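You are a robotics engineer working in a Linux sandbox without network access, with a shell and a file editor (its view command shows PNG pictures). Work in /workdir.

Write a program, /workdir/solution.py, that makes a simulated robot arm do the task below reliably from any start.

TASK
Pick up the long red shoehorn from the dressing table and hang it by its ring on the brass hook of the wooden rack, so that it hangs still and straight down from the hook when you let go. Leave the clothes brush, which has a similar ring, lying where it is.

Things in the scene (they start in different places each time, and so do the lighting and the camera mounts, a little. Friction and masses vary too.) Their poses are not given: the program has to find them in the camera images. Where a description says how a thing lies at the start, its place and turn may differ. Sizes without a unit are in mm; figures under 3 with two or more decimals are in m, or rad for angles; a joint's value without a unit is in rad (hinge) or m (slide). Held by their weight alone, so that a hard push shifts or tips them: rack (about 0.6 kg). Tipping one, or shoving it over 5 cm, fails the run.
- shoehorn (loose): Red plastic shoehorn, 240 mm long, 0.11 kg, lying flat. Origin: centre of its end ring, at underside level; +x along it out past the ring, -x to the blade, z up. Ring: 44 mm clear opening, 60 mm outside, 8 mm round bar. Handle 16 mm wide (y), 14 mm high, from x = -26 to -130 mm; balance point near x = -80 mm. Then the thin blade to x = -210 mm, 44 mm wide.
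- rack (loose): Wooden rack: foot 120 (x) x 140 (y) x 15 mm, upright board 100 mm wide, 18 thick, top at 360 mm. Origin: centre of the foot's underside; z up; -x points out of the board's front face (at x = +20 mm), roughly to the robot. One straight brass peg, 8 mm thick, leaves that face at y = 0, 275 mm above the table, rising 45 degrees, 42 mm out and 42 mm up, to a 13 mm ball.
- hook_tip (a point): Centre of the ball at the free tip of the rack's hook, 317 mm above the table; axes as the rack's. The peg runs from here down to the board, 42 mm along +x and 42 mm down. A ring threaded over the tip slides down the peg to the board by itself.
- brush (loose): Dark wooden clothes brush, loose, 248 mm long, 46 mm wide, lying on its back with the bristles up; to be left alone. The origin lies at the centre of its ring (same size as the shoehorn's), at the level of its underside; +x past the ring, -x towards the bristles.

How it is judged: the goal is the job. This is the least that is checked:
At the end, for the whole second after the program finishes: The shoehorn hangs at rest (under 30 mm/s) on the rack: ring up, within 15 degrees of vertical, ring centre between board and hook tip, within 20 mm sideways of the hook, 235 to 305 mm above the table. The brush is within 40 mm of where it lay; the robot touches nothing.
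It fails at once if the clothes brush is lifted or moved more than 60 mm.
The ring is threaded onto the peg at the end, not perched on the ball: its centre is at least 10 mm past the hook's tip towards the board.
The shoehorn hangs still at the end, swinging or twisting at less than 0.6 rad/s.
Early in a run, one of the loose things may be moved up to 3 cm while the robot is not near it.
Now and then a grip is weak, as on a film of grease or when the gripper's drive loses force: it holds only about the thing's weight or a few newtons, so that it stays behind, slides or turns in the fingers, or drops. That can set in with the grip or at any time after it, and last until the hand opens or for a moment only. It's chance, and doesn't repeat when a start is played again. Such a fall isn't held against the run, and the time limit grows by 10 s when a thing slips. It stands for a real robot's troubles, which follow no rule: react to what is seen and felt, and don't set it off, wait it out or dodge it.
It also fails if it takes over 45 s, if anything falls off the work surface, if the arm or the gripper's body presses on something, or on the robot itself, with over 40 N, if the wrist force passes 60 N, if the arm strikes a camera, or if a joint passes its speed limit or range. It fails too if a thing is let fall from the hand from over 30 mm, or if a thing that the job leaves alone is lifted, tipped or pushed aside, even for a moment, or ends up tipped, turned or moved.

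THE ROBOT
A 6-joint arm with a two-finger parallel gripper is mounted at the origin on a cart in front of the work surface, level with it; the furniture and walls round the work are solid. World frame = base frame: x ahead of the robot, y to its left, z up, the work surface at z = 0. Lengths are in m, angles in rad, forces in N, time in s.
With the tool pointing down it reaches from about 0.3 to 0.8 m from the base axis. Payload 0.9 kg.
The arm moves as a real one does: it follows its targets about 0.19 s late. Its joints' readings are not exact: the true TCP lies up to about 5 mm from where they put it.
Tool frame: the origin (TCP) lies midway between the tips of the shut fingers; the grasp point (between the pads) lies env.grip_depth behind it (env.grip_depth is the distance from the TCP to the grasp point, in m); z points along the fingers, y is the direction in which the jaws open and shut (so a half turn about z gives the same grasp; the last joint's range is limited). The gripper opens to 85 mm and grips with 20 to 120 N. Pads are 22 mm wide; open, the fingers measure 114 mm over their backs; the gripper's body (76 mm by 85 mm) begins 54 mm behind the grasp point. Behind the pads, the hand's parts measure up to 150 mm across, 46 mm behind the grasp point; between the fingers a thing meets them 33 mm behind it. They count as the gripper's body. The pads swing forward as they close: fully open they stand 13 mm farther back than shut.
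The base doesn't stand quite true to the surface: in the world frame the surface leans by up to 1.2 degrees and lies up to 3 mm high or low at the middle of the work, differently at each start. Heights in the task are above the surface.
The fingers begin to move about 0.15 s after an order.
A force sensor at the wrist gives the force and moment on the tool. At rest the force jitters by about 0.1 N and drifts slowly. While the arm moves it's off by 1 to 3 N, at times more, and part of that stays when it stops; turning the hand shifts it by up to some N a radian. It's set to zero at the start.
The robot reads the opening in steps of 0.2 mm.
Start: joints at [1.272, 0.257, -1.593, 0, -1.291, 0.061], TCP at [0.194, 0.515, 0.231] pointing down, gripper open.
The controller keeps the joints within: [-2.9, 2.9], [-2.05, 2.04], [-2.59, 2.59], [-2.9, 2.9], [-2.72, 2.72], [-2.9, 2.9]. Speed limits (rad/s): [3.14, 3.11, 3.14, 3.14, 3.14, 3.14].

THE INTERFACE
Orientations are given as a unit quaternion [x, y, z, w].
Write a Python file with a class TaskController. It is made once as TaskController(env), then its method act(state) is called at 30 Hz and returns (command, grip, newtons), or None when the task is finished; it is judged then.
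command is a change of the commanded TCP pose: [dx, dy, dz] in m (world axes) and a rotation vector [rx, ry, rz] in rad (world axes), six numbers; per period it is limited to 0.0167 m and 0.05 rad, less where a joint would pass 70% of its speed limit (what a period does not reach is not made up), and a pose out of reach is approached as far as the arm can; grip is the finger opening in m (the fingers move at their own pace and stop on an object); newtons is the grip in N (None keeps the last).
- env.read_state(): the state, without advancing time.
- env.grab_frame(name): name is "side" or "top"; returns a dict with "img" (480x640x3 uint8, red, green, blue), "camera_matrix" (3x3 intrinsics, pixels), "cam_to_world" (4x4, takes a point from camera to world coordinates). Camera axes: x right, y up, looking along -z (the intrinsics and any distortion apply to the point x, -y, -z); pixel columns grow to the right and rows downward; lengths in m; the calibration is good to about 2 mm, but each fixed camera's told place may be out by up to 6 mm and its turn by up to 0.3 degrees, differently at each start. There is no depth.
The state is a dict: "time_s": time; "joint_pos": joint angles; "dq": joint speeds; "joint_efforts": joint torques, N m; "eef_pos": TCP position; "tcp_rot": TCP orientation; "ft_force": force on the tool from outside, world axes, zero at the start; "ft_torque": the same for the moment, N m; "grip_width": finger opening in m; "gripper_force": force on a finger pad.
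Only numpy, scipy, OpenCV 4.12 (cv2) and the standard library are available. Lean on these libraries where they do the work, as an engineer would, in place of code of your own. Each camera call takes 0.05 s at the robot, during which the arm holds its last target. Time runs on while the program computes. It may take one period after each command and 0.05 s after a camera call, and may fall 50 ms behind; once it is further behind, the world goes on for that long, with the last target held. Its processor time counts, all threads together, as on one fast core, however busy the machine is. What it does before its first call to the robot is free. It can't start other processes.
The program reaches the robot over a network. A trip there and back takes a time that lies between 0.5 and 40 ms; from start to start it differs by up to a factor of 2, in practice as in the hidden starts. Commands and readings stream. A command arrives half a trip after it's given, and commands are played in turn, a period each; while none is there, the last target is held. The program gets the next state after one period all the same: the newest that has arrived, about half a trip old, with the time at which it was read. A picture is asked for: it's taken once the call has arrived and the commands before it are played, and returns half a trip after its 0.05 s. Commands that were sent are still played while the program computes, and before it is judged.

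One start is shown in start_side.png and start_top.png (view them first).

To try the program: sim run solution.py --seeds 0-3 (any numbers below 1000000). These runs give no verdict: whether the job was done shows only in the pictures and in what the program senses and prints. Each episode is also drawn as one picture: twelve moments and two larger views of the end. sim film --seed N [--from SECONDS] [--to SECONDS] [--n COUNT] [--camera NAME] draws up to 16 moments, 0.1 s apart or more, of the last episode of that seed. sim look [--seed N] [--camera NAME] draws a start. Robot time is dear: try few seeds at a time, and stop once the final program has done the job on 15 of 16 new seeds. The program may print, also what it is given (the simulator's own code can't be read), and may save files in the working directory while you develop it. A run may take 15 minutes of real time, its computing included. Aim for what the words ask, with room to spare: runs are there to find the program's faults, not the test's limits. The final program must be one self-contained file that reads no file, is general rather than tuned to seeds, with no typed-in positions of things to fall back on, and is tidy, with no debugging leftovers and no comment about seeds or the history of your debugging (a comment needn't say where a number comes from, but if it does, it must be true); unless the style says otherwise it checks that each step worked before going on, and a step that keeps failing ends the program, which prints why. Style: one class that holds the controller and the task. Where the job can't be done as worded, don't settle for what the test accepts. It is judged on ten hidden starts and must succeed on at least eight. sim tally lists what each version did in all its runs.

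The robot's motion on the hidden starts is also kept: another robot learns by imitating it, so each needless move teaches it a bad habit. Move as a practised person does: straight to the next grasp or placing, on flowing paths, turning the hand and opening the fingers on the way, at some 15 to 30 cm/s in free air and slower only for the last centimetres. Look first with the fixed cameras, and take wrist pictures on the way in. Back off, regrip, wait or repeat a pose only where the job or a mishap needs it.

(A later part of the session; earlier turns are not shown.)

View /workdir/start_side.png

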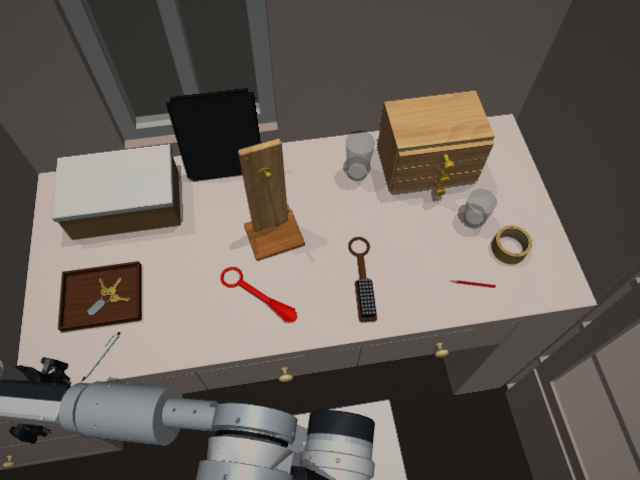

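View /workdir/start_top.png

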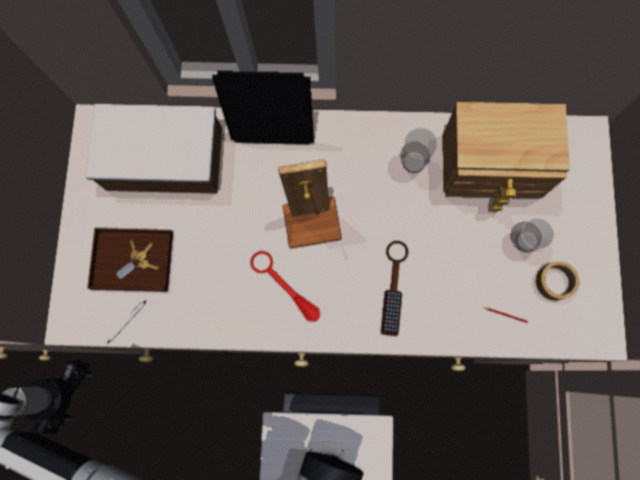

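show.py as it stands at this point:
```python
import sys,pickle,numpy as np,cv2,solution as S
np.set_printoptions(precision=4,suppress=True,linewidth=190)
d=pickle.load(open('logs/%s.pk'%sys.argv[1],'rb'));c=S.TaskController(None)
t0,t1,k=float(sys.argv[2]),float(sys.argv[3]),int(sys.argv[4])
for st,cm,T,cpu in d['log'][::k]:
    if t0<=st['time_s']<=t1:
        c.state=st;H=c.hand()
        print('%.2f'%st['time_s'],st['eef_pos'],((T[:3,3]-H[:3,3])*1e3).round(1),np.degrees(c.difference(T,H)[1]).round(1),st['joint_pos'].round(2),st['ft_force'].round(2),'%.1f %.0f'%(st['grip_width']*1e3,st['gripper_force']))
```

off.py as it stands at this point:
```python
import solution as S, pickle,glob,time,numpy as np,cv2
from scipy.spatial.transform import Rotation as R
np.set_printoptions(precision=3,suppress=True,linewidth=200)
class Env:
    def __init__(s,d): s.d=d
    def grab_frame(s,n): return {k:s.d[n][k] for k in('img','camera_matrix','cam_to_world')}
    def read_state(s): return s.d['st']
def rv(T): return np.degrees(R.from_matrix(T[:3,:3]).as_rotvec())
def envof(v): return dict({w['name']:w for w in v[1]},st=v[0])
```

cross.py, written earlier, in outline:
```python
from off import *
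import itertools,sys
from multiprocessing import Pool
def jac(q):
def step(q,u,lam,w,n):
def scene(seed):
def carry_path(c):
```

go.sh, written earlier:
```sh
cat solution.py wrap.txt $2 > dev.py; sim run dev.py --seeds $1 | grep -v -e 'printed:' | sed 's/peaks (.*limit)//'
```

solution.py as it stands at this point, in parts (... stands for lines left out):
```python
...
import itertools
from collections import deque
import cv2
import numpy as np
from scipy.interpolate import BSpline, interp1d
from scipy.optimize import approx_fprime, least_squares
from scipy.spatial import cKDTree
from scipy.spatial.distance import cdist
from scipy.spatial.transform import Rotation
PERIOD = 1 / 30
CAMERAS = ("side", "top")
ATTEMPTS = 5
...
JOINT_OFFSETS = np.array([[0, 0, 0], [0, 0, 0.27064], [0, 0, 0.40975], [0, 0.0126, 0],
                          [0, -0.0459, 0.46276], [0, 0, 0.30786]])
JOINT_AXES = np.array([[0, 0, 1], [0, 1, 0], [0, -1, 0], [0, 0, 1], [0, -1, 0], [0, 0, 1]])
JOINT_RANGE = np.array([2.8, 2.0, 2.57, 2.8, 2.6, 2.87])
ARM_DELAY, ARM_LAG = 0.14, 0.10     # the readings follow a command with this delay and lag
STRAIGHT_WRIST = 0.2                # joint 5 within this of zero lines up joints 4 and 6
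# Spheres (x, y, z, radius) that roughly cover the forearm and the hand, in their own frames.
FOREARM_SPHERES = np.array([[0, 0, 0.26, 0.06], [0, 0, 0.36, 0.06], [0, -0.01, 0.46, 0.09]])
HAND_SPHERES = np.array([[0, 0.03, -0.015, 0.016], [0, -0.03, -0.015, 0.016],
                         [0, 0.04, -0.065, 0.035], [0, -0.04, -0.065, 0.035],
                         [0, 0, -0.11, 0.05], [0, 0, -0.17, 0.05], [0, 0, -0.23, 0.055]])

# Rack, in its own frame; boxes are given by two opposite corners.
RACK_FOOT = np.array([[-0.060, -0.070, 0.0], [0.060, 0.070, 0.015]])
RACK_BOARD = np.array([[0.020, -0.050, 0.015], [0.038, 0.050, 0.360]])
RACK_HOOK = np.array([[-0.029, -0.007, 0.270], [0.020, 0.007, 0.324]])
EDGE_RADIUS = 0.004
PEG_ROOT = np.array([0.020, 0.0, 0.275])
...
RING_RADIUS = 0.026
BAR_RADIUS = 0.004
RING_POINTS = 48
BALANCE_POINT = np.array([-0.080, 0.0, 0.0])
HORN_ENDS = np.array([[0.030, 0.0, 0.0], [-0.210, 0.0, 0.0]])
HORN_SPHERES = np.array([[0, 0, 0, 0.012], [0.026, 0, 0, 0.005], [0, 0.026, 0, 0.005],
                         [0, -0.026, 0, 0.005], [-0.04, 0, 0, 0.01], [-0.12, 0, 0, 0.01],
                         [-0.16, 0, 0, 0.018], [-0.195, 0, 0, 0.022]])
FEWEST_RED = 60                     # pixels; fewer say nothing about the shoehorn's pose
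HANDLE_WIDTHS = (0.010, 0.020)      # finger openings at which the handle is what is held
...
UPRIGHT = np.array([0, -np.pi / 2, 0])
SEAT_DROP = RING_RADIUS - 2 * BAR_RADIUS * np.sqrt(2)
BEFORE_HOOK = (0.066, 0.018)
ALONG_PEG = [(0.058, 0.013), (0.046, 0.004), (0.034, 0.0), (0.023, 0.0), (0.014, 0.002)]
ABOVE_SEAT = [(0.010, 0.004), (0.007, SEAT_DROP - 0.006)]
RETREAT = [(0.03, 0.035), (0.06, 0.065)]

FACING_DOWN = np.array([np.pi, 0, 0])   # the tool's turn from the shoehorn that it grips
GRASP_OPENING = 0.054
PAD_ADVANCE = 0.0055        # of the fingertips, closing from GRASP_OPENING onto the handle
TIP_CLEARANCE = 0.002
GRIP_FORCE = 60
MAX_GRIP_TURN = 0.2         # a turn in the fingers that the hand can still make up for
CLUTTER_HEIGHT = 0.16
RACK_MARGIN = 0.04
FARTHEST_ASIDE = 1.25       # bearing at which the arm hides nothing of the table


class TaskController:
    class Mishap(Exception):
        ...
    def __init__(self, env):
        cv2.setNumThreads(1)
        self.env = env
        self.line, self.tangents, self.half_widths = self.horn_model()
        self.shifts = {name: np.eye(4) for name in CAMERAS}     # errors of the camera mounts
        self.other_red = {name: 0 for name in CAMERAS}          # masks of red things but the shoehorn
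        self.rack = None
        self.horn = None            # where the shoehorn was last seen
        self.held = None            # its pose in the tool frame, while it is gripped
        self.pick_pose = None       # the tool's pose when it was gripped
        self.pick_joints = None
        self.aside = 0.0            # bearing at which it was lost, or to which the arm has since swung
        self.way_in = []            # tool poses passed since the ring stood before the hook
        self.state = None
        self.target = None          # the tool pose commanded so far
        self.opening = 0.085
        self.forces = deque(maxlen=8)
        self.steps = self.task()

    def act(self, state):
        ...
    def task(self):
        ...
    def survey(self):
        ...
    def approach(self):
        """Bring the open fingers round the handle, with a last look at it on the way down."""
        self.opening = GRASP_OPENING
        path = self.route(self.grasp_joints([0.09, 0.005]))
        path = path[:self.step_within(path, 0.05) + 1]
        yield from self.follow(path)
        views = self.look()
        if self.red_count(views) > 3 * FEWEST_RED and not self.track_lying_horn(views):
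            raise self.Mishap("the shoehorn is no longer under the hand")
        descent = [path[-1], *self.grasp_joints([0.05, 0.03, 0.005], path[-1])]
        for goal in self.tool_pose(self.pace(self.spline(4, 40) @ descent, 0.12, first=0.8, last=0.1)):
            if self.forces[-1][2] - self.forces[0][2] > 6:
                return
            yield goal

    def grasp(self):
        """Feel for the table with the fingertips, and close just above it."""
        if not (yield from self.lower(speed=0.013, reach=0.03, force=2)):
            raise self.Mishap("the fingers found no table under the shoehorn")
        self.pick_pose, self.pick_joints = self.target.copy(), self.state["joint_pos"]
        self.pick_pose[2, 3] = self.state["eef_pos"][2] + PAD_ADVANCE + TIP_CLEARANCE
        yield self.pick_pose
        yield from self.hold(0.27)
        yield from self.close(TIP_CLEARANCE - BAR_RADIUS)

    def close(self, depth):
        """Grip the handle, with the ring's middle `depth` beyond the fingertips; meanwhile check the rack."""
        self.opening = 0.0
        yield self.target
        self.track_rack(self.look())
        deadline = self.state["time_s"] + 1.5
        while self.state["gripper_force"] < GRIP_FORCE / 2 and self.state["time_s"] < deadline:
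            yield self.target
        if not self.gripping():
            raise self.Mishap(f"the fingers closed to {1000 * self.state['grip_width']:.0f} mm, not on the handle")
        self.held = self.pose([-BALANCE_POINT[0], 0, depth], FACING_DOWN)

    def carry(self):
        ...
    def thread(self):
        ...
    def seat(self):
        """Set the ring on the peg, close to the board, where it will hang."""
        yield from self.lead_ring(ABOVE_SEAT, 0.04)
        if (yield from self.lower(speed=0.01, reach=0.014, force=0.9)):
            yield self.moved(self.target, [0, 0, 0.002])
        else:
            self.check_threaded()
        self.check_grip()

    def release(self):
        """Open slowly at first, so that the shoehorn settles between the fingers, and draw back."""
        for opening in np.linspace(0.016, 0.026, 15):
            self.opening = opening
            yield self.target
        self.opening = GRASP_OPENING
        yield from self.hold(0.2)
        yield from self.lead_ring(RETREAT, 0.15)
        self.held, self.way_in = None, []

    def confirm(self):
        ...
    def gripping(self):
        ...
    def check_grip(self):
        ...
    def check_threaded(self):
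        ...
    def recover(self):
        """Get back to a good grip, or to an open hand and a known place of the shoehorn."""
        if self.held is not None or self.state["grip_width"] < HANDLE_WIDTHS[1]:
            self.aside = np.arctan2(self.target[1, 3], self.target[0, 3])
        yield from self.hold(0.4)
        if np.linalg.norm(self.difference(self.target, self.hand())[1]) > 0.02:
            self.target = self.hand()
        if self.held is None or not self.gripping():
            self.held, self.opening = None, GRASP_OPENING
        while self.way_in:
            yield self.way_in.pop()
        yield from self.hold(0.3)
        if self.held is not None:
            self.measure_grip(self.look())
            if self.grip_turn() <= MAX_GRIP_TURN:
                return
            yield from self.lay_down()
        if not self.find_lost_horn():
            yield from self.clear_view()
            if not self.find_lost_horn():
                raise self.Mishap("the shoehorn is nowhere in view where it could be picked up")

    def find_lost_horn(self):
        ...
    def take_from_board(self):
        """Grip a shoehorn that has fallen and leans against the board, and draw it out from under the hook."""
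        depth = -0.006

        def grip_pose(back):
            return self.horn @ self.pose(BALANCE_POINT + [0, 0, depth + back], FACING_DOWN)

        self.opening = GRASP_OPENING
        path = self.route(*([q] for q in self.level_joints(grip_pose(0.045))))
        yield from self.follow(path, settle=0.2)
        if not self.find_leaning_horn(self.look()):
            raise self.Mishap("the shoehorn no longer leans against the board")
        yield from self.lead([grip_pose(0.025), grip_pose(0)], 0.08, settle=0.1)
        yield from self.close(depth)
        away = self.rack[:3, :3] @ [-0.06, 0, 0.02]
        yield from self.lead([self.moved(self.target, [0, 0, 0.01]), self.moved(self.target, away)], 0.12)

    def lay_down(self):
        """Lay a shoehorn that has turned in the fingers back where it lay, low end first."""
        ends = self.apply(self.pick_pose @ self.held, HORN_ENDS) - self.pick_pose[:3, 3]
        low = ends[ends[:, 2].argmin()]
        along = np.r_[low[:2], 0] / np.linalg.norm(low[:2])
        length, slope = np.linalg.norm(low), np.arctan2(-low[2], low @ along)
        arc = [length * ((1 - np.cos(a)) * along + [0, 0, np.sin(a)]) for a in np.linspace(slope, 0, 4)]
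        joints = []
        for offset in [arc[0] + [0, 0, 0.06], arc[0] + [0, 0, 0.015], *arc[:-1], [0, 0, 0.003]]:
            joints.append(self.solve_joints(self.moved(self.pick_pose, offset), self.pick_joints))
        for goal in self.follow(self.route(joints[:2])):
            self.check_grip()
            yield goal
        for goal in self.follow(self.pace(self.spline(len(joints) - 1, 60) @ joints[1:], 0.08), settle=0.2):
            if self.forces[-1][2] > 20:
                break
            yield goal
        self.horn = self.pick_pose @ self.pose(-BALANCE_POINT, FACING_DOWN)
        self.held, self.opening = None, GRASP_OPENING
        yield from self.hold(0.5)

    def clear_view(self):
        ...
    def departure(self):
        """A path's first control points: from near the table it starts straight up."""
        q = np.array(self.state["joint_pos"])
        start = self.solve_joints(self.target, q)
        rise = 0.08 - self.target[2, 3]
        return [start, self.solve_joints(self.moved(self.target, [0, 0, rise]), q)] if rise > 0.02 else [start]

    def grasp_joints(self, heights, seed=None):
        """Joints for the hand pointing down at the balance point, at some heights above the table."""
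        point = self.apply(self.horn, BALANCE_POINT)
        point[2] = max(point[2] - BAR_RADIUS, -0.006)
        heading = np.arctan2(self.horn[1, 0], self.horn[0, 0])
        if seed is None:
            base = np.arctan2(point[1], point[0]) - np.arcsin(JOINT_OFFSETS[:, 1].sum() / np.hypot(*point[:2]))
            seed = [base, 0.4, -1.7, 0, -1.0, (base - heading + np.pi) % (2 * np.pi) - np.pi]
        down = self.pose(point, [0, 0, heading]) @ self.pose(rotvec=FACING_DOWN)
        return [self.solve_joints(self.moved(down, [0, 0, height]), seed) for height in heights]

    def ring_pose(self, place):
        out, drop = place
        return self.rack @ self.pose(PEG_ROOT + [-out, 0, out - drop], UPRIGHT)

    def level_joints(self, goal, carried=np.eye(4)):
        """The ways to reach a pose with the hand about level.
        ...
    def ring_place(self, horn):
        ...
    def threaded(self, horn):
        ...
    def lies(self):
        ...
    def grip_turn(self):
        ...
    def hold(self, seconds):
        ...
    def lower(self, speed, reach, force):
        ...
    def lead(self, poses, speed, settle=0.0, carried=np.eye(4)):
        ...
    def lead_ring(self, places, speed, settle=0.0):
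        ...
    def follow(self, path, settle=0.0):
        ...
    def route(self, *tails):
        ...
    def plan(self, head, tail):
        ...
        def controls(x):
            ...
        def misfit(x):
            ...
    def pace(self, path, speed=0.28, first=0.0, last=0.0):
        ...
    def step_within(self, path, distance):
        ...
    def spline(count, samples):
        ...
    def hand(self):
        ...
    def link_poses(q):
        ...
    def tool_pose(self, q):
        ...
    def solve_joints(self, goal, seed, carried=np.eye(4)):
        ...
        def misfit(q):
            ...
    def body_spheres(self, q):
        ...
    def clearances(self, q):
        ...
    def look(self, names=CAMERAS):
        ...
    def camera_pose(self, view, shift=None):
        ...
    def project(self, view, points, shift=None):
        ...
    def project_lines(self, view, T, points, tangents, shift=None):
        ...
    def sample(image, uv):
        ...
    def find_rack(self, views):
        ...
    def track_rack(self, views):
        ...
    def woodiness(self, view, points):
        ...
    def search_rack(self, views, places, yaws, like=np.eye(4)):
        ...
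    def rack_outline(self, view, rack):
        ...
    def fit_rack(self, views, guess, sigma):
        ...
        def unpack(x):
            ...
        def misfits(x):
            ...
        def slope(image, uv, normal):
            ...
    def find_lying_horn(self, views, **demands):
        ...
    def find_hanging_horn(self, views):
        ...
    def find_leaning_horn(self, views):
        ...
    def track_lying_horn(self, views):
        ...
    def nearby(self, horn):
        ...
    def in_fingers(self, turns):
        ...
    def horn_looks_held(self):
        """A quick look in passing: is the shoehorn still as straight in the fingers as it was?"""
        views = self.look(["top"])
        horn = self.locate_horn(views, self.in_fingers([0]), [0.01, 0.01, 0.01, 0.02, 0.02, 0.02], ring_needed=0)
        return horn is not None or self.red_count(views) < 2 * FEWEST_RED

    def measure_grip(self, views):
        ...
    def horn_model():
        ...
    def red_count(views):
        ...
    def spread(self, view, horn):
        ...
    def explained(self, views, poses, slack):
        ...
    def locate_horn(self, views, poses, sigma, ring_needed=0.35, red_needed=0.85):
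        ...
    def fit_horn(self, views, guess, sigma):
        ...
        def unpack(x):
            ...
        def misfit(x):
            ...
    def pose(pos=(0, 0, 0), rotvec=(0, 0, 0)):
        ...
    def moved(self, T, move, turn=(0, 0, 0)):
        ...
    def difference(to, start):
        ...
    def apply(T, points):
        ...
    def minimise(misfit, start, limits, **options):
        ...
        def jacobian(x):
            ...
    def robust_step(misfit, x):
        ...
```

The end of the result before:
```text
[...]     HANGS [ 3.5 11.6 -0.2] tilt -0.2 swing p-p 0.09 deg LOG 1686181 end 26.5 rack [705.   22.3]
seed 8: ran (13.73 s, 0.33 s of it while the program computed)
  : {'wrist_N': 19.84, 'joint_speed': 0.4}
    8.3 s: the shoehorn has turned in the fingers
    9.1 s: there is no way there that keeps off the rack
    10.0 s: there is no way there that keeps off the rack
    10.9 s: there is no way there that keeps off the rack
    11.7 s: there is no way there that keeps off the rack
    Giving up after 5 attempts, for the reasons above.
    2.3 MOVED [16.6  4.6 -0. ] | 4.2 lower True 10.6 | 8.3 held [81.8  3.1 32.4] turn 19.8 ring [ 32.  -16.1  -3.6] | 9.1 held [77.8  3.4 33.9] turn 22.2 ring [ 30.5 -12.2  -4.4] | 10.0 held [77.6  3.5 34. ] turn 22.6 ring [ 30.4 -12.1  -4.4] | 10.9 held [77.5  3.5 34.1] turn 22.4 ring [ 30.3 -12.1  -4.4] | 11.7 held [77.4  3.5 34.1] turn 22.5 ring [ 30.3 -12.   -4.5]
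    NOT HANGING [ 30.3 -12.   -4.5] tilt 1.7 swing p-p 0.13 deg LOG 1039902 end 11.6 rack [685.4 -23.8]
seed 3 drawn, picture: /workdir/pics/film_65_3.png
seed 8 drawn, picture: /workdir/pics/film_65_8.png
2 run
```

```bash
cd /workdir; python3 show.py 1072086 3.7 5.7 2 | cut -c1-35,100-175 | head -32; python3 - <<'E'
s=open('solution.py').read()
def rep(a,b):
    global s
    assert s.count(a)==1,(s.count(a),a); s=s.replace(a,b)
def cut(a,b,new=''):
    global s
    i=s.index(a);j=s.index(b,i);s=s[:i]+new+s[j:]
rep("FOREARM_SPHERES = np.array([[0, 0, 0.26, 0.06], [0, 0, 0.36, 0.06], [0, -0.01, 0.46, 0.09]])",
"FOREARM_SPHERES = np.array([[0, 0, 0.26, 0.055], [0, 0, 0.33, 0.05], [0, 0, 0.40, 0.05],\n                            [0, 0.04, 0.463, 0.052], [0, -0.03, 0.463, 0.052]])")
rep("[0, 0, -0.17, 0.05], [0, 0, -0.23, 0.055]","[0, 0, -0.17, 0.045], [0, 0, -0.23, 0.045]")
rep("MAX_GRIP_TURN = 0.2 ","MAX_GRIP_TURN = 0.26")
rep("""        path = self.route(self.grasp_joints([0.09, 0.005]))
""","""        self.choose_grip()
        path = self.route(self.grasp_joints([0.09, 0.005]))
""")
rep("yield from self.close(TIP_CLEARANCE - BAR_RADIUS)","yield from self.close(self.moved(self.grip, [0, 0, TIP_CLEARANCE]))")
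rep('''    def close(self, depth):
        """Grip the handle, with the ring's middle `depth` beyond the fingertips; meanwhile check the rack."""''','''    def close(self, grip):
        """Grip the handle, with the tool at `grip` in the shoehorn's frame; meanwhile check the rack."""''')
rep("self.held = self.pose([-BALANCE_POINT[0], 0, depth], FACING_DOWN)","self.held = np.linalg.inv(grip)")
cut("        depth = -0.006\n","        self.opening = GRASP_OPENING\n        path = self.route(*",'''        def grip(back):
            return self.pose(BALANCE_POINT + [0, 0, back - 0.006], FACING_DOWN)

''')
rep("self.level_joints(grip_pose(0.045))","self.level_joints(self.horn @ grip(0.045))")
rep("[grip_pose(0.025), grip_pose(0)]","[self.horn @ grip(0.025), self.horn @ grip(0)]")
rep("self.close(depth)","self.close(grip(0))")
rep("self.pick_pose @ self.pose(-BALANCE_POINT, FACING_DOWN)","self.pick_pose @ np.linalg.inv(self.grip)")
cut("    def grasp_joints(self","    def ring_pose",'''    def choose_grip(self):
        """Straight down at the balance point or, close by the rack, the nearest grip that clears it."""
        tried = []
        for tilt, shift in itertools.product((0, 0.09, -0.09, 0.18, -0.18), (0, 0.025, -0.025)):
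            self.grip = (self.pose(BALANCE_POINT + [shift, 0, -BAR_RADIUS], FACING_DOWN)
                         @ self.pose(rotvec=[0, tilt, 0]))
            gap = self.clearances(np.array(self.grasp_joints([0.0])))[1].min()
            if gap > 0.015:
                return
            tried.append((gap, self.grip))
        self.grip = max(tried, key=lambda option: option[0])[1]

    def grasp_joints(self, heights, seed=None):
        """Joints for the chosen grip on the lying shoehorn, at some heights above it."""
        heading = np.arctan2(self.horn[1, 0], self.horn[0, 0])
        middle = self.apply(self.horn, BALANCE_POINT)
        grip = self.pose(middle, [0, 0, heading]) @ self.pose(-BALANCE_POINT) @ self.grip
        grip[2, 3] = max(grip[2, 3], LOWEST_TABLE)
        if seed is None:
            base = np.arctan2(middle[1], middle[0]) - np.arcsin(JOINT_OFFSETS[:, 1].sum() / np.hypot(*middle[:2]))
            seed = [base, 0.4, -1.7, 0, -1.0, (base - heading + np.pi) % (2 * np.pi) - np.pi]
        return [self.solve_joints(self.moved(grip, [0, 0, height]), seed) for height in heights]

''')
rep("CLUTTER_HEIGHT = 0.16","LOWEST_TABLE = -0.003       # the fingers start to feel for the table no lower than for this height\nCLUTTER_HEIGHT = 0.16")
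rep("        self.pick_pose = None  ","        self.grip = None            # the tool's pose in the frame of the lying shoehorn, to grip it\n        self.pick_pose = None  ")
rep('''        horn = self.locate_horn(views, self.in_fingers([0]), [0.01, 0.01, 0.01, 0.02, 0.02, 0.02], ring_needed=0)
        return horn is not None or self.red_count(views) < 2 * FEWEST_RED
''','''        if self.red_count(views) < 2 * FEWEST_RED:
            return True
        horn = self.locate_horn(views, self.in_fingers([0]), [0.01, 0.01, 0.01, 0.02, 0.08, 0.02], ring_needed=0)
        return horn is not None and horn[:3, 0] @ (self.hand() @ self.held)[:3, 0] > np.cos(0.2)
''')
rep("""                return
            yield from self.lay_down()
""","""                return
            if self.clearances(self.state["joint_pos"])[1].min() < 0:
                on_peg = abs(self.ring_place(self.horn)[1]) < RING_RADIUS
                yield from self.lead([self.moved(self.hand(), self.rack[:3, :3] @ [-0.04, 0, 0.04 * on_peg])], 0.08)
            yield from self.lay_down()
""")
rep("""        yield from self.lead_ring(ABOVE_SEAT, 0.04)
""","""        inward = self.rack[:3, 0]
        rest = np.median(self.forces, axis=0)
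        for goal in self.lead_ring(ABOVE_SEAT, 0.04):
            if (rest - self.forces[-1]) @ inward > 1.3:     # the board pushes back
                yield self.moved(self.hand(), -0.002 * inward)
                yield from self.hold(0.35)
                break
            yield goal
""")
open('solution.py','w').write(s)
E
cat > t7.py <<'E'
from off import *
for f in sorted(glob.glob('logs/*.pk')):
    d=pickle.load(open(f,'rb'));e=Env(envof(d['views'][0]));c=S.TaskController(e);c.survey();o=[]
    for v in d['views'][1:d['after']]:
        if len(v[1])==1:
            e.d=envof(v);c.held=v[5];vs=c.look(['top']);h=c.locate_horn(vs,c.in_fingers([0]),[0.01,0.01,0.01,0.02,0.08,0.02],ring_needed=0)
            o.append((c.red_count(vs),None if h is None else (round(float(np.arccos(h[:3,0]@(c.hand()@c.held)[:3,0])),2),round(float(c.explained(vs,h[None],2)[0]),2))))
    print(f[5:-3],o,end='; ')
E
export OMP_NUM_THREADS=1 OPENBLAS_NUM_THREADS=1; python3 t7.py
cat > f_lean.txt <<'E'

_B2=TaskController
class TaskController(_B2):
    _first=True
    def thread(s):
        if s._first:
            s._first=False; s.measure_grip(s.look())
            p=lambda o,z,a: s.rack@s.pose([.02-o,0,z],UPRIGHT+[0,a,0])
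            yield from s.lead([p(.066,.26,.1),p(.05,.232,.2),p(.018,.226,.2)],.1,.3,s.held)
            s.opening=.06; yield from s.hold(.4); s.check_grip()
        yield from super().thread()
E
echo; sh go.sh 46,47 f_lean.txt; sh go.sh 43,44 f_fall.txt; sh go.sh 8 f_tilt.txt
```

```text
3.76 [0.3735 0.3241 0.0056] [ 0.  - [-0.13 -0.35 -0.09] 54.0 0
3.83 [0.3735 0.3242 0.0038] [-0.  - [-0.16 -0.2  -0.16] 54.0 0
3.89 [0.3736 0.3242 0.0026] [-0.1 - [-0.43 -0.18 -0.09] 54.0 0
3.96 [0.3737 0.3243 0.0016] [-0.2 -0.24 -0.19 -0.05] 54.0 0
4.03 [0.3737 0.3243 0.0007] [-0.2 -0.06 -0.24  0.29] 54.0 0
4.09 [ 0.3737  0.3243 -0.0003] [-0. [-0.42 -0.25  0.37] 54.0 0
4.16 [ 0.3737  0.3243 -0.0005] [-0.47] [-3.38 -1.45 23.1 ] 54.0 11
4.22 [ 0.3737  0.3243 -0.0005] [-0.47] [-3.47 -1.3  22.53] 54.0 11
4.29 [0.3736 0.3242 0.0001] [-0.1 - [-0.32  0.1   0.25] 54.0 0
4.36 [0.373  0.3235 0.0015] [0.5 0.0.67 -0.5   0.22] 54.0 0
4.42 [0.3727 0.3233 0.0031] [0.8 0.0.5  -0.3  -0.27] 54.0 0
4.62 [0.3728 0.3233 0.0059] [0.7 0.0.47 -0.19 -0.16] 50.5 0
4.68 [0.3728 0.3233 0.0062] [0.7 0.0.44 -0.04 -0.08] 40.8 0
4.75 [0.3728 0.3234 0.0065] [0.7 0.0.3  -0.5   0.08] 30.8 0
4.82 [0.3727 0.3233 0.0066] [0.8 0.1.7  -0.86  0.05] 20.8 0
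4.88 [0.3729 0.3234 0.007 ] [0.6 0.0.93 -0.11 -0.5 ] 14.1 61
4.95 [0.3729 0.3234 0.0071] [0.6 0.0.43 -0.29 -0.94] 14.1 61
5.02 [0.3729 0.3234 0.0071] [0.8 0.0.4  -0.26 -1.05] 14.1 61
5.08 [0.373  0.3234 0.0072] [1.1 0.0.3  -0.59 -1.34] 14.1 61
5.15 [0.373  0.3235 0.0082] [ 1.9   [-0.53 -0.56 -1.16] 15.7 12
5.22 [0.3732 0.3236 0.0109] [ 3.4 - [-0.4  -0.47 -1.42] 15.7 11
5.28 [0.3737 0.3237 0.0159] [ 5.7 - [ 0.14  0.28 -1.94] 15.7 11
5.35 [0.3748 0.3236 0.0239] [ 8.7 - [-1.18  0.29 -1.82] 15.7 10
5.42 [0.3768 0.3231 0.035 ] [12.  - [-1.35  0.9  -1.02] 15.7 8
5.48 [0.3798 0.3219 0.0485] [ 11.9 45] [-1.17  0.11 -0.33] 8.8 0
5.55 [0.3842 0.3198 0.0641] [ 7.5 - [-1.41 -1.18 -0.44] 0.4 0
5.62 [0.3893 0.3179 0.079 ] [ 2.4 - [ 0.59 -0.54  0.84] 0.0 0
5.68 [0.3927 0.3164 0.0887] [-1.  -0.06 -0.13  1.38] 0.0 0
1018601 [(301, (0.03, 1.0))]; 1035449 [(735, (0.05, 1.0))]; 1039902 [(714, (0.42, 1.0))]; 1051314 [(821, (0.07, 1.0))]; 1072086 [(725, (0.02, 1.0)), (595, (0.01, 1.0))]; 1091695 [(415, (0.07, 1.0))]; 
seed 46: ran (26.3 s, 0.43 s of it while the program computed)
  : {'wrist_N': 13.93, 'joint_speed': 0.48}
    12.9 s: the shoehorn slipped out of the fingers
      lost-> True [589.9 -78.1 220.7] [25.2  0.6 96.8]
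    5.8 lower True 8.4 | 6.2 RACKMOVED [-3.8 14.7 -0. ] | 10.6 held [79.9 -1.8  2.2] turn 0.4 ring [63.1 18.4  3.9] | 19.0 held [81.3 -2.9 -3.5] turn 0.8 ring [64.  13.6  2.5] | 20.8 held [80.5 -4.  -4.5] turn 1.1 ring [14.8  4.5  1.8] | 22.4 lower True 5.2
    HANGS [ 4.5 13.6 -0.4] tilt 0.4 swing p-p 0.13 deg LOG 1472495 end 24.2 rack [581.6 -81.9]
seed 47: ran (25.11 s, 0.18 s of it while the program computed)
  : {'wrist_N': 15.86, 'joint_speed': 0.38}
    12.2 s: the shoehorn slipped out of the fingers
      lost-> True [696.2  -7.2 220.1] [22.9 -3.  97.3]
    5.7 lower True 10.8 | 6.1 RACKMOVED [-13.5  13.3   0. ] | 9.8 held [79.6 -4.7  1.2] turn 1.4 ring [63.4 17.1  5.5] | 17.8 held [76.6 -7.  -4. ] turn 0.8 ring [64.7 20.6  7.1] | 19.7 held [78.7 -6.7 -4.1] turn 0.5 ring [13.6 -1.2 -0.4] | 21.2 lower True 4.1
    HANGS [ 4.2 12.9 -1.4] tilt -0.9 swing p-p 0.06 deg LOG 1070264 end 23.1 rack [685.2  -8.4]
seed 46 drawn, picture: /workdir/pics/film_67_46.png
seed 47 drawn, picture: /workdir/pics/film_67_47.png
2 run
seed 43: ran (25.03 s, 0.43 s of it while the program computed)
  : {'wrist_N': 19.67, 'joint_speed': 0.5}
    10.0 s: the shoehorn slipped out of the fingers
      lost-> True [585.    1.6 219.2] [24.4 13.5 96. ]
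    3.9 MOVED [ -1.1 -19.4  -0.1] | 5.5 lower True 6.1 | 9.7 held [77.2  1.9  0.5] turn 0.4 ring [63.4 21.   0.2] | 17.0 held [79.  -0.6 -5.6] turn 0.2 ring [64.9 16.7  1.4] | 19.2 held [79.7  0.3 -6.3] turn 0.3 ring [14.9  3.1 -1.5] | 21.1 lower True 9.0
    HANGS [ 4.5 14.  -0.1] tilt 0.9 swing p-p 0.07 deg LOG 1424595 end 22.9 rack [581.7 -25.7]
seed 44: ran (27.32 s, 0.53 s of it while the program computed)
  : {'wrist_N': 17.86, 'joint_speed': 0.49}
    9.5 s: the shoehorn slipped out of the fingers
      lost-> True [648.8 -58.2 216.2] [25.1 -0.2 96.8]
    11.8 s: the shoehorn no longer leans against the board
      lost-> True [ 740.6 -220.9    7.6] [ 60.8 -79.4  -2. ]
    3.9 MOVED [-21.8 -10.5   0. ] | 5.4 lower True 4.8 | 9.1 held [73.3  3.5  6.8] turn 0.7 ring [57.7 17.2 -3.5] | 16.7 lower True 9.2 | 20.5 held [48.2  2.7 -4.3] turn 5.5 ring [60.6 21.9 -2.2] | 22.3 held [45.9  1.5 -4.1] turn 4.8 ring [13.5  4.6  1.4] | 23.4 lower True 0.8
    HANGS [ 3.  12.7  0.5] tilt 1.4 swing p-p 0.17 deg LOG 1595645 end 25.2 rack [635.2 -50.1]
seed 43 drawn, picture: /workdir/pics/film_69_43.png
seed 44 drawn, picture: /workdir/pics/film_69_44.png
2 run
seed 8: ran (25.34 s, 0.42 s of it while the program computed)
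  : {'wrist_N': 19.86, 'joint_speed': 0.45}
    6.6 s: the shoehorn seems to have shifted in the fingers
      lost-> True [569.6 247.5   5.1] [ 96.7 -25.4  -0.1]
    2.4 MOVED [16.5  4.6 -0. ] | 4.2 lower True 10.6 | 7.4 held [76.6 -2.5 32.7] turn 24.3 ring [59.  94.6 91.9] | 14.3 lower True 10.0 | 18.2 held [85.9  4.1  1.5] turn 1.4 ring [62.5  9.  -2.5] | 20.0 held [84.9  3.3  1.8] turn 0.8 ring [13.7  4.4  0.9] | 21.4 lower True 4.1
    HANGS [ 4.4 12.8 -0.1] tilt -0.4 swing p-p 0.31 deg LOG 1039902 end 23.2 rack [685.4 -23.8]
seed 8 drawn, picture: /workdir/pics/film_70_8.png
1 run
Traceback (most recent call last):
  File "/workdir/t7.py", line 6, in <module>
    e.d=envof(v);c.held=v[5];vs=c.look(['top']);h=c.locate_horn(vs,c.in_fingers([0]),[0.01,0.01,0.01,0.02,0.08,0.02],ring_needed=0)
                                                                   ~~~~~~~~~~~~^^^^^
  File "/workdir/solution.py", line 812, in in_fingers
    slides = np.array([self.pose([x - self.held[0, 3], 0, 0]) for x in np.arange(0.03, 0.14, 0.006)])
                                      ~~~~~~~~~^^^^^^
TypeError: 'NoneType' object is not subscriptable
```

```bash
cd /workdir; sed -n 1,480p solution.py
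```

```bash
cd /workdir; cat > stress.py <<'E'
from cross import *
Q0=np.array([1.2716,0.2577,-1.594,0.0001,-1.2911,0.0606])
def one(seed):
    c=scene(seed);c.state=dict(joint_pos=Q0);c.target=c.tool_pose(Q0)
    try:
        c.choose_grip();g=c.grasp_joints([.09,.005]);a=c.route(g);ga=c.clearances(a)[1].min()
        c.target=c.tool_pose(g[1]);c.state=dict(joint_pos=g[1]);c.held=np.linalg.inv(c.grip)
        p=c.route(*([q] for q in c.level_joints(c.ring_pose(S.BEFORE_HOOK),c.held)))
        P,gap,h=c.clearances(p)
        T=c.tool_pose(p);fails=0
        for e in (.0007,-.0007):
            q=p[0]+[0,0,0,e,0,0]
            for x,y in zip(T,T[1:]): q=step(q,np.r_[c.difference(y,x)],.01,1,8)
            fails+=np.abs(q-p[-1]).max()>.5
        W=c.body_spheres(p)[0];rad=c.body_spheres(p)[1];away=np.linalg.norm((W-W[0])[...,:2],axis=-1)
        low=h[(away>.08)&(np.linalg.norm((W-W[-1])[...,:2],axis=-1)>.08)].min()
        return [seed,len(a)/30,len(p)/30,ga,gap[:-12].min(),gap.min(),low,T[:,2,3].max(),fails,c.grip[0,3]!=-.08 or abs(c.grip[2,0])>.01]
    except S.TaskController.Mishap as m:
        print(seed,m,c.rack[:2,3],c.apply(np.linalg.inv(c.rack)@c.horn,S.BALANCE_POINT),rv(c.horn)[2]);return None
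r=np.array([o for o in Pool(4).map(one,range(400)) if o],float)
print(len(r));print('seed Tapp Tcarry gapapp gapmid gap low zmax fails othergrip');print(np.percentile(r,[0,1,5,50,95,99,100],axis=0));print(r[:,-2:].sum(0));print(r[np.argsort(r[:,4])[:6]])
E
export OMP_NUM_THREADS=1 OPENBLAS_NUM_THREADS=1; time python3 stress.py
```

```text
"""Hang the red shoehorn by its ring on the brass hook of the wooden rack.

The handle is gripped from above at its balance point and carried with the hand turning
level, so that the ring stands upright before the hook. There the ring and the rack are
measured in the same pictures, which cancels most of the errors of the cameras and the arm.
The ring is then led down the peg, set on it by feel, and let go.

Poses are 4x4 matrices in the world frame; units are m, rad, N and s. The steps of the task
are generators that yield one tool pose per control period.
"""
import itertools
from collections import deque

import cv2
import numpy as np
from scipy.interpolate import BSpline, interp1d
from scipy.optimize import approx_fprime, least_squares
from scipy.spatial import cKDTree
from scipy.spatial.distance import cdist
from scipy.spatial.transform import Rotation

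PERIOD = 1 / 30
CAMERAS = ("side", "top")
ATTEMPTS = 5

# Arm: each joint's offset from the one before, and its axis, fitted to the arm's readings.
JOINT_OFFSETS = np.array([[0, 0, 0], [0, 0, 0.27064], [0, 0, 0.40975], [0, 0.0126, 0],
                          [0, -0.0459, 0.46276], [0, 0, 0.30786]])
JOINT_AXES = np.array([[0, 0, 1], [0, 1, 0], [0, -1, 0], [0, 0, 1], [0, -1, 0], [0, 0, 1]])
JOINT_RANGE = np.array([2.8, 2.0, 2.57, 2.8, 2.6, 2.87])
ARM_DELAY, ARM_LAG = 0.14, 0.10     # the readings follow a command with this delay and lag
STRAIGHT_WRIST = 0.2                # joint 5 within this of zero lines up joints 4 and 6
# Spheres (x, y, z, radius) that roughly cover the forearm and the hand, in their own frames.
FOREARM_SPHERES = np.array([[0, 0, 0.26, 0.055], [0, 0, 0.33, 0.05], [0, 0, 0.40, 0.05],
                            [0, 0.04, 0.463, 0.052], [0, -0.03, 0.463, 0.052]])
HAND_SPHERES = np.array([[0, 0.03, -0.015, 0.016], [0, -0.03, -0.015, 0.016],
                         [0, 0.04, -0.065, 0.035], [0, -0.04, -0.065, 0.035],
                         [0, 0, -0.11, 0.05], [0, 0, -0.17, 0.045], [0, 0, -0.23, 0.045]])

# Rack, in its own frame; boxes are given by two opposite corners.
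RACK_FOOT = np.array([[-0.060, -0.070, 0.0], [0.060, 0.070, 0.015]])
RACK_BOARD = np.array([[0.020, -0.050, 0.015], [0.038, 0.050, 0.360]])
RACK_HOOK = np.array([[-0.029, -0.007, 0.270], [0.020, 0.007, 0.324]])
EDGE_RADIUS = 0.004
PEG_ROOT = np.array([0.020, 0.0, 0.275])

# Shoehorn, in a frame at the middle of its ring: x out past the ring, z up when it lies flat.
RING_RADIUS = 0.026
BAR_RADIUS = 0.004
RING_POINTS = 48
BALANCE_POINT = np.array([-0.080, 0.0, 0.0])
HORN_ENDS = np.array([[0.030, 0.0, 0.0], [-0.210, 0.0, 0.0]])
HORN_SPHERES = np.array([[0, 0, 0, 0.012], [0.026, 0, 0, 0.005], [0, 0.026, 0, 0.005],
                         [0, -0.026, 0, 0.005], [-0.04, 0, 0, 0.01], [-0.12, 0, 0, 0.01],
                         [-0.16, 0, 0, 0.018], [-0.195, 0, 0, 0.022]])
FEWEST_RED = 60                     # pixels; fewer say nothing about the shoehorn's pose
HANDLE_WIDTHS = (0.010, 0.020)      # finger openings at which the handle is what is held

# Places of the upright ring: (out from the board, below the line of the peg).
UPRIGHT = np.array([0, -np.pi / 2, 0])
SEAT_DROP = RING_RADIUS - 2 * BAR_RADIUS * np.sqrt(2)
BEFORE_HOOK = (0.066, 0.018)
ALONG_PEG = [(0.058, 0.013), (0.046, 0.004), (0.034, 0.0), (0.023, 0.0), (0.014, 0.002)]
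ABOVE_SEAT = [(0.010, 0.004), (0.007, SEAT_DROP - 0.006)]
RETREAT = [(0.03, 0.035), (0.06, 0.065)]

FACING_DOWN = np.array([np.pi, 0, 0])   # the tool's turn from the shoehorn that it grips
GRASP_OPENING = 0.054
PAD_ADVANCE = 0.0055        # of the fingertips, closing from GRASP_OPENING onto the handle
TIP_CLEARANCE = 0.002
GRIP_FORCE = 60
MAX_GRIP_TURN = 0.26        # a turn in the fingers that the hand can still make up for
LOWEST_TABLE = -0.003       # the fingers start to feel for the table no lower than for this height
CLUTTER_HEIGHT = 0.16
RACK_MARGIN = 0.04
FARTHEST_ASIDE = 1.25       # bearing at which the arm hides nothing of the table


class TaskController:
    class Mishap(Exception):
        """A step did not work; the message says how."""

    def __init__(self, env):
        cv2.setNumThreads(1)
        self.env = env
        self.line, self.tangents, self.half_widths = self.horn_model()
        self.shifts = {name: np.eye(4) for name in CAMERAS}     # errors of the camera mounts
        self.other_red = {name: 0 for name in CAMERAS}          # masks of red things but the shoehorn
        self.rack = None
        self.horn = None            # where the shoehorn was last seen
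        self.held = None            # its pose in the tool frame, while it is gripped
        self.grip = None            # the tool's pose in the frame of the lying shoehorn, to grip it
        self.pick_pose = None       # the tool's pose when it was gripped
        self.pick_joints = None
        self.aside = 0.0            # bearing at which it was lost, or to which the arm has since swung
        self.way_in = []            # tool poses passed since the ring stood before the hook
        self.state = None
        self.target = None          # the tool pose commanded so far
        self.opening = 0.085
        self.forces = deque(maxlen=8)
        self.steps = self.task()

    def act(self, state):
        self.state = state
        self.forces.append(np.array(state["ft_force"]))
        if self.target is None:
            self.target = self.hand()
        goal = next(self.steps, None)
        if goal is None:
            return None
        move, turn = self.difference(goal, self.target)
        move *= 0.016 / max(np.linalg.norm(move), 0.016)
        turn *= 0.049 / max(np.linalg.norm(turn), 0.049)
        self.target = self.moved(self.target, move, turn)
        return np.r_[move, turn], self.opening, GRIP_FORCE

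    # ---------------------------------------------------------------- the task

    def task(self):
        for _ in range(ATTEMPTS):
            try:
                if self.horn is None:
                    self.survey()
                else:
                    yield from self.recover()
                if self.held is None and self.lies():
                    yield from self.approach()
                    yield from self.grasp()
                elif self.held is None and not self.threaded(self.horn):
                    yield from self.take_from_board()
                if self.held is not None:
                    yield from self.carry()
                    yield from self.thread()
                    yield from self.seat()
                    yield from self.release()
                yield from self.confirm()
                return
            except self.Mishap as mishap:
                print(f"{self.state['time_s']:.1f} s: {mishap}")
        print(f"Giving up after {ATTEMPTS} attempts, for the reasons above.")

    def survey(self):
        """Find the rack and the shoehorn while the arm is still out of the pictures."""
        views = self.look()
        self.find_rack(views)
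        if not self.find_lying_horn(views, ring_needed=0.6, red_needed=0.5):
            raise self.Mishap("the shoehorn is not to be seen")
        for view in views:
            own = cdist(view["red"], self.project(view, self.apply(self.horn, self.line))).min(1) < 16
            mask = np.zeros(view["img"].shape[:2], np.uint8)
            mask[tuple(view["red"][~own, ::-1].T)] = 255
            self.other_red[view["name"]] = cv2.dilate(mask, np.ones((5, 5), np.uint8))

    def approach(self):
        """Bring the open fingers round the handle, with a last look at it on the way down."""
        self.opening = GRASP_OPENING
        self.choose_grip()
        path = self.route(self.grasp_joints([0.09, 0.005]))
        path = path[:self.step_within(path, 0.05) + 1]
        yield from self.follow(path)
        views = self.look()
        if self.red_count(views) > 3 * FEWEST_RED and not self.track_lying_horn(views):
            raise self.Mishap("the shoehorn is no longer under the hand")
        descent = [path[-1], *self.grasp_joints([0.05, 0.03, 0.005], path[-1])]
        for goal in self.tool_pose(self.pace(self.spline(4, 40) @ descent, 0.12, first=0.8, last=0.1)):
            if self.forces[-1][2] - self.forces[0][2] > 6:
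                return
            yield goal

    def grasp(self):
        """Feel for the table with the fingertips, and close just above it."""
        if not (yield from self.lower(speed=0.013, reach=0.03, force=2)):
            raise self.Mishap("the fingers found no table under the shoehorn")
        self.pick_pose, self.pick_joints = self.target.copy(), self.state["joint_pos"]
        self.pick_pose[2, 3] = self.state["eef_pos"][2] + PAD_ADVANCE + TIP_CLEARANCE
        yield self.pick_pose
        yield from self.hold(0.27)
        yield from self.close(self.moved(self.grip, [0, 0, TIP_CLEARANCE]))

    def close(self, grip):
        """Grip the handle, with the tool at `grip` in the shoehorn's frame; meanwhile check the rack."""
        self.opening = 0.0
        yield self.target
        self.track_rack(self.look())
        deadline = self.state["time_s"] + 1.5
        while self.state["gripper_force"] < GRIP_FORCE / 2 and self.state["time_s"] < deadline:
            yield self.target
        if not self.gripping():
            raise self.Mishap(f"the fingers closed to {1000 * self.state['grip_width']:.0f} mm, not on the handle")
        self.held = np.linalg.inv(grip)

    def carry(self):
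        """Bring the ring upright before the hook, watching the grip on the way."""
        path = self.route(*([q] for q in self.level_joints(self.ring_pose(BEFORE_HOOK), self.held)))
        last_look = self.step_within(path, 0.15)
        for k, goal in enumerate(self.follow(path, settle=0.2)):
            self.check_grip()
            if k == last_look and k > 10 and not self.horn_looks_held():
                raise self.Mishap("the shoehorn seems to have shifted in the fingers")
            yield goal

    def thread(self):
        """Measure the ring against the hook, then lead it over the ball and down the peg."""
        for _ in range(4):
            views = self.look()
            self.track_rack(views)
            self.measure_grip(views)
            if self.grip_turn() > MAX_GRIP_TURN:
                raise self.Mishap("the shoehorn has turned in the fingers")
            if np.linalg.norm(self.horn[:3, 3] - self.ring_pose(BEFORE_HOOK)[:3, 3]) < 0.022:
                break
            out, drop, _ = self.ring_place(self.horn)
            yield from self.lead_ring([(max(out, BEFORE_HOOK[0]), drop), BEFORE_HOOK], 0.1, settle=0.25)
        else:
            raise self.Mishap("the ring does not stay before the hook")
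        for goal in self.lead_ring(ALONG_PEG, 0.08, settle=0.2):
            self.check_grip()
            if np.linalg.norm(self.forces[-1] - self.forces[0]) > 5:
                raise self.Mishap("the ring struck something")
            self.way_in.append(goal)
            yield goal
        self.check_threaded()

    def seat(self):
        """Set the ring on the peg, close to the board, where it will hang."""
        inward = self.rack[:3, 0]
        rest = np.median(self.forces, axis=0)
        for goal in self.lead_ring(ABOVE_SEAT, 0.04):
            if (rest - self.forces[-1]) @ inward > 1.3:     # the board pushes back
                yield self.moved(self.hand(), -0.002 * inward)
                yield from self.hold(0.35)
                break
            yield goal
        if (yield from self.lower(speed=0.01, reach=0.014, force=0.9)):
            yield self.moved(self.target, [0, 0, 0.002])
        else:
            self.check_threaded()
        self.check_grip()

    def release(self):
        """Open slowly at first, so that the shoehorn settles between the fingers, and draw back."""
        for opening in np.linspace(0.016, 0.026, 15):
            self.opening = opening
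            yield self.target
        self.opening = GRASP_OPENING
        yield from self.hold(0.2)
        yield from self.lead_ring(RETREAT, 0.15)
        self.held, self.way_in = None, []

    def confirm(self):
        """See that the shoehorn hangs, and that it hangs still."""
        before = None
        for _ in range(25):
            if not self.find_hanging_horn(self.look()):
                raise self.Mishap("the shoehorn does not hang on the peg")
            now = self.apply(self.horn, BALANCE_POINT)
            sideways = self.rack[:3, 1]
            if before is not None and abs((now - before) @ sideways) < 0.0012:
                return
            before = now
            yield from self.hold(0.1)
        print("The shoehorn hangs on the peg, but it keeps swinging.")

    # ---------------------------------------------------------------- mishaps

    def gripping(self):
        return HANDLE_WIDTHS[0] < self.state["grip_width"] < HANDLE_WIDTHS[1]

    def check_grip(self):
        if not self.gripping():
            raise self.Mishap("the shoehorn slipped out of the fingers")

    def check_threaded(self):
        self.measure_grip(self.look())
        if not self.threaded(self.horn):
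            raise self.Mishap("the ring missed the peg")
        if self.grip_turn() > MAX_GRIP_TURN:
            raise self.Mishap("the shoehorn has turned in the fingers")

    def recover(self):
        """Get back to a good grip, or to an open hand and a known place of the shoehorn."""
        if self.held is not None or self.state["grip_width"] < HANDLE_WIDTHS[1]:
            self.aside = np.arctan2(self.target[1, 3], self.target[0, 3])
        yield from self.hold(0.4)
        if np.linalg.norm(self.difference(self.target, self.hand())[1]) > 0.02:
            self.target = self.hand()
        if self.held is None or not self.gripping():
            self.held, self.opening = None, GRASP_OPENING
        while self.way_in:
            yield self.way_in.pop()
        yield from self.hold(0.3)
        if self.held is not None:
            self.measure_grip(self.look())
            if self.grip_turn() <= MAX_GRIP_TURN:
                return
            if self.clearances(self.state["joint_pos"])[1].min() < 0:
                on_peg = abs(self.ring_place(self.horn)[1]) < RING_RADIUS
                yield from self.lead([self.moved(self.hand(), self.rack[:3, :3] @ [-0.04, 0, 0.04 * on_peg])], 0.08)
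            yield from self.lay_down()
        if not self.find_lost_horn():
            yield from self.clear_view()
            if not self.find_lost_horn():
                raise self.Mishap("the shoehorn is nowhere in view where it could be picked up")

    def find_lost_horn(self):
        views = self.look()
        self.track_rack(views)
        return (self.find_hanging_horn(views) or self.find_leaning_horn(views) or self.find_lying_horn(views)
                or self.lies() and self.red_count(views) > 3 * FEWEST_RED and self.track_lying_horn(views))

    def take_from_board(self):
        """Grip a shoehorn that has fallen and leans against the board, and draw it out from under the hook."""
        def grip(back):
            return self.pose(BALANCE_POINT + [0, 0, back - 0.006], FACING_DOWN)

        self.opening = GRASP_OPENING
        path = self.route(*([q] for q in self.level_joints(self.horn @ grip(0.045))))
        yield from self.follow(path, settle=0.2)
        if not self.find_leaning_horn(self.look()):
            raise self.Mishap("the shoehorn no longer leans against the board")
        yield from self.lead([self.horn @ grip(0.025), self.horn @ grip(0)], 0.08, settle=0.1)
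        yield from self.close(grip(0))
        away = self.rack[:3, :3] @ [-0.06, 0, 0.02]
        yield from self.lead([self.moved(self.target, [0, 0, 0.01]), self.moved(self.target, away)], 0.12)

    def lay_down(self):
        """Lay a shoehorn that has turned in the fingers back where it lay, low end first."""
        ends = self.apply(self.pick_pose @ self.held, HORN_ENDS) - self.pick_pose[:3, 3]
        low = ends[ends[:, 2].argmin()]
        along = np.r_[low[:2], 0] / np.linalg.norm(low[:2])
        length, slope = np.linalg.norm(low), np.arctan2(-low[2], low @ along)
        arc = [length * ((1 - np.cos(a)) * along + [0, 0, np.sin(a)]) for a in np.linspace(slope, 0, 4)]
        joints = []
        for offset in [arc[0] + [0, 0, 0.06], arc[0] + [0, 0, 0.015], *arc[:-1], [0, 0, 0.003]]:
            joints.append(self.solve_joints(self.moved(self.pick_pose, offset), self.pick_joints))
        for goal in self.follow(self.route(joints[:2])):
            self.check_grip()
            yield goal
        for goal in self.follow(self.pace(self.spline(len(joints) - 1, 60) @ joints[1:], 0.08), settle=0.2):
            if self.forces[-1][2] > 20:
                break
            yield goal
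        self.horn = self.pick_pose @ np.linalg.inv(self.grip)
        self.held, self.opening = None, GRASP_OPENING
        yield from self.hold(0.5)

    def clear_view(self):
        """Swing the arm, hand down, to the left of where the shoehorn was lost; each time farther."""
        if self.aside >= FARTHEST_ASIDE:
            return
        self.aside = min(self.aside + 0.8, FARTHEST_ASIDE)
        roll = self.state["joint_pos"][5]
        goal = self.pose(rotvec=[0, 0, self.aside]) @ self.pose([0.38, 0, 0.24], [0, 0, -roll])
        end = self.solve_joints(goal @ self.pose(rotvec=FACING_DOWN), [self.aside, 0, -2, 0, -1.1, roll])
        yield from self.follow(self.route([end]))

    # ---------------------------------------------------------------- places of the hand and the ring

    def departure(self):
        """A path's first control points: from near the table it starts straight up."""
        q = np.array(self.state["joint_pos"])
        start = self.solve_joints(self.target, q)
        rise = 0.08 - self.target[2, 3]
        return [start, self.solve_joints(self.moved(self.target, [0, 0, rise]), q)] if rise > 0.02 else [start]

    def choose_grip(self):
        """Straight down at the balance point or, close by the rack, the nearest grip that clears it."""
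        tried = []
        for tilt, shift in itertools.product((0, 0.09, -0.09, 0.18, -0.18), (0, 0.025, -0.025)):
            self.grip = (self.pose(BALANCE_POINT + [shift, 0, -BAR_RADIUS], FACING_DOWN)
                         @ self.pose(rotvec=[0, tilt, 0]))
            gap = self.clearances(np.array(self.grasp_joints([0.0])))[1].min()
            if gap > 0.015:
                return
            tried.append((gap, self.grip))
        self.grip = max(tried, key=lambda option: option[0])[1]

    def grasp_joints(self, heights, seed=None):
        """Joints for the chosen grip on the lying shoehorn, at some heights above it."""
        heading = np.arctan2(self.horn[1, 0], self.horn[0, 0])
        middle = self.apply(self.horn, BALANCE_POINT)
        grip = self.pose(middle, [0, 0, heading]) @ self.pose(-BALANCE_POINT) @ self.grip
        grip[2, 3] = max(grip[2, 3], LOWEST_TABLE)
        if seed is None:
            base = np.arctan2(middle[1], middle[0]) - np.arcsin(JOINT_OFFSETS[:, 1].sum() / np.hypot(*middle[:2]))
            seed = [base, 0.4, -1.7, 0, -1.0, (base - heading + np.pi) % (2 * np.pi) - np.pi]
        return [self.solve_joints(self.moved(grip, [0, 0, height]), seed) for height in heights]

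    def ring_pose(self, place):
        out, drop = place
        return self.rack @ self.pose(PEG_ROOT + [-out, 0, out - drop], UPRIGHT)

    def level_joints(self, goal, carried=np.eye(4)):
        """The ways to reach a pose with the hand about level.

        There are two near the base: the elbow cannot fold enough, so the hand comes in from a side.
        """
        left, right = (self.solve_joints(goal, [0.5 * s, 0.3, -2.4, s, 1.2, 0], carried) for s in (1, -1))
        return [left] if np.allclose(left, right, atol=0.05) else [left, right]

    def ring_place(self, horn):
        """How far the ring is out from the board, below the peg's line, and aside."""
        x, y, z = self.apply(np.linalg.inv(self.rack), horn[:3, 3]) - PEG_ROOT
        return -x, -x - z, y

    def threaded(self, horn):
        out, drop, aside = self.ring_place(horn)
        return -0.005 < out < 0.028 and abs(drop) < 0.024 and abs(aside) < 0.015

    def lies(self):
        return abs(self.horn[2, 2]) > 0.9 and self.horn[2, 3] < 0.06

    def grip_turn(self):
        return abs(np.arctan2(self.held[2, 0], self.held[0, 0]))

    # ---------------------------------------------------------------- moving

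    def hold(self, seconds):
        for _ in range(round(seconds / PERIOD)):
            yield self.target

    def lower(self, speed, reach, force):
        """Move straight down until something pushes back; returns whether it did."""
        rest = np.median([f[2] for f in self.forces])
        for _ in range(round(reach / speed / PERIOD)):
            if (self.forces[-1][2] + self.forces[-2][2]) / 2 - rest > force:
                return True
            yield self.moved(self.target, [0, 0, -speed * PERIOD])
        return False

    def lead(self, poses, speed, settle=0.0, carried=np.eye(4)):
        """From rest, move the tool or what it carries smoothly by some poses close at hand."""
        self.target = self.hand()
        joints = [np.array(self.state["joint_pos"])]
        for pose in poses:
            joints.append(self.solve_joints(pose, joints[-1], carried))
        yield from self.tool_pose(self.pace(self.spline(len(joints), 60) @ joints, speed))
        yield from self.hold(settle)

    def lead_ring(self, places, speed, settle=0.0):
        """Lead the upright ring by some places, but keep the fingertips behind it off the board."""
        nearest = 0.003 + 0.011 * self.grip_turn() - np.linalg.inv(self.held)[2, 3]
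        poses = [self.ring_pose((max(out, nearest), drop)) for out, drop in places]
        yield from self.lead(poses, speed, settle, self.held)

    def follow(self, path, settle=0.0):
        """Play a paced joint path, and make up what the arm drops of it as the wrist passes straight.

        That is done only afterwards: beforehand, the least correction would swing joint 4 round.
        """
        path = np.vstack([path] + [path[-1]] * round(settle / PERIOD))
        times = [self.state["time_s"] - 1]
        passes_straight = (path[:, 4] * np.sign(path[-1, 4])).min() < STRAIGHT_WRIST
        for k, goal in enumerate(self.tool_pose(path)):
            times.append(max(self.state["time_s"], times[-1] + 1e-3))
            due = interp1d(times, path[np.r_[0, :k + 1]], axis=0)(times[-1] - ARM_DELAY)
            reached = self.state["joint_pos"] + ARM_LAG * np.asarray(self.state["dq"])
            if np.abs(due - reached).max() > 0.7:
                raise self.Mishap("the arm left its path")
            if passes_straight and reached[4] * np.sign(path[-1, 4]) > 2 * STRAIGHT_WRIST:
                move, turn = self.difference(self.tool_pose(reached), self.tool_pose(due))
                self.target = self.moved(self.target, 0.07 * move, 0.07 * turn)
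            yield goal

    def route(self, *tails):
        """The best paced path from here that ends on one of the given runs of control points."""
        head = self.departure()
        path = self.pace(min((self.plan(head, tail) for tail in tails), key=lambda plan: plan[0])[1])
        gaps = self.clearances(path)[1]
        if (gaps < np.minimum(gaps[0], 0) - 0.008).any():
            raise self.Mishap("there is no way there that keeps off the rack")
        return path

    def plan(self, head, tail):
        """Cost and samples of a short, smooth joint path that keeps off the rack and the clutter.

        `head` and `tail` are its first and last control points; those between are optimised.
        """
        head, tail, free = np.array(head), np.array(tail), 4
        basis = self.spline(len(head) + free + len(tail), 36)
```

```text
400
seed Tapp Tcarry gapapp gapmid gap low zmax fails othergrip
[[  0.      1.967   2.433   0.019  -0.001  -0.002   0.093   0.218   0.      0.   ]
 [  3.99    2.      2.5     0.023   0.004  -0.      0.116   0.243   0.      0.   ]
 [ 19.95    2.3     2.632   0.038   0.006   0.002   0.122   0.243   0.      0.   ]
 [199.5     3.467   3.133   0.142   0.011   0.005   0.14    0.262   0.      0.   ]
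 [379.05    4.468   3.667   0.309   0.022   0.005   0.149   0.281   0.      0.   ]
 [395.01    4.8     3.733   0.384   0.028   0.005   0.17    0.295   0.      0.   ]
 [399.      5.267   3.9     0.426   0.03    0.005   0.229   0.297   0.      1.   ]]
[0. 3.]
[[103.      3.567   3.5     0.226  -0.001  -0.001   0.115   0.252   0.      0.   ]
 [ 34.      2.533   2.733   0.057   0.002   0.002   0.093   0.243   0.      0.   ]
 [377.      3.8     2.7     0.08    0.002   0.002   0.139   0.284   0.      0.   ]
 [349.      3.567   3.6     0.129   0.003   0.003   0.12    0.266   0.      0.   ]
 [309.      3.767   3.367   0.07    0.004   0.004   0.123   0.243   0.      0.   ]
 [165.      3.6     3.667   0.119   0.004   0.003   0.121   0.272   0.      0.   ]]

real	0m36.986s
user	2m11.988s
sys	0m9.093s
```

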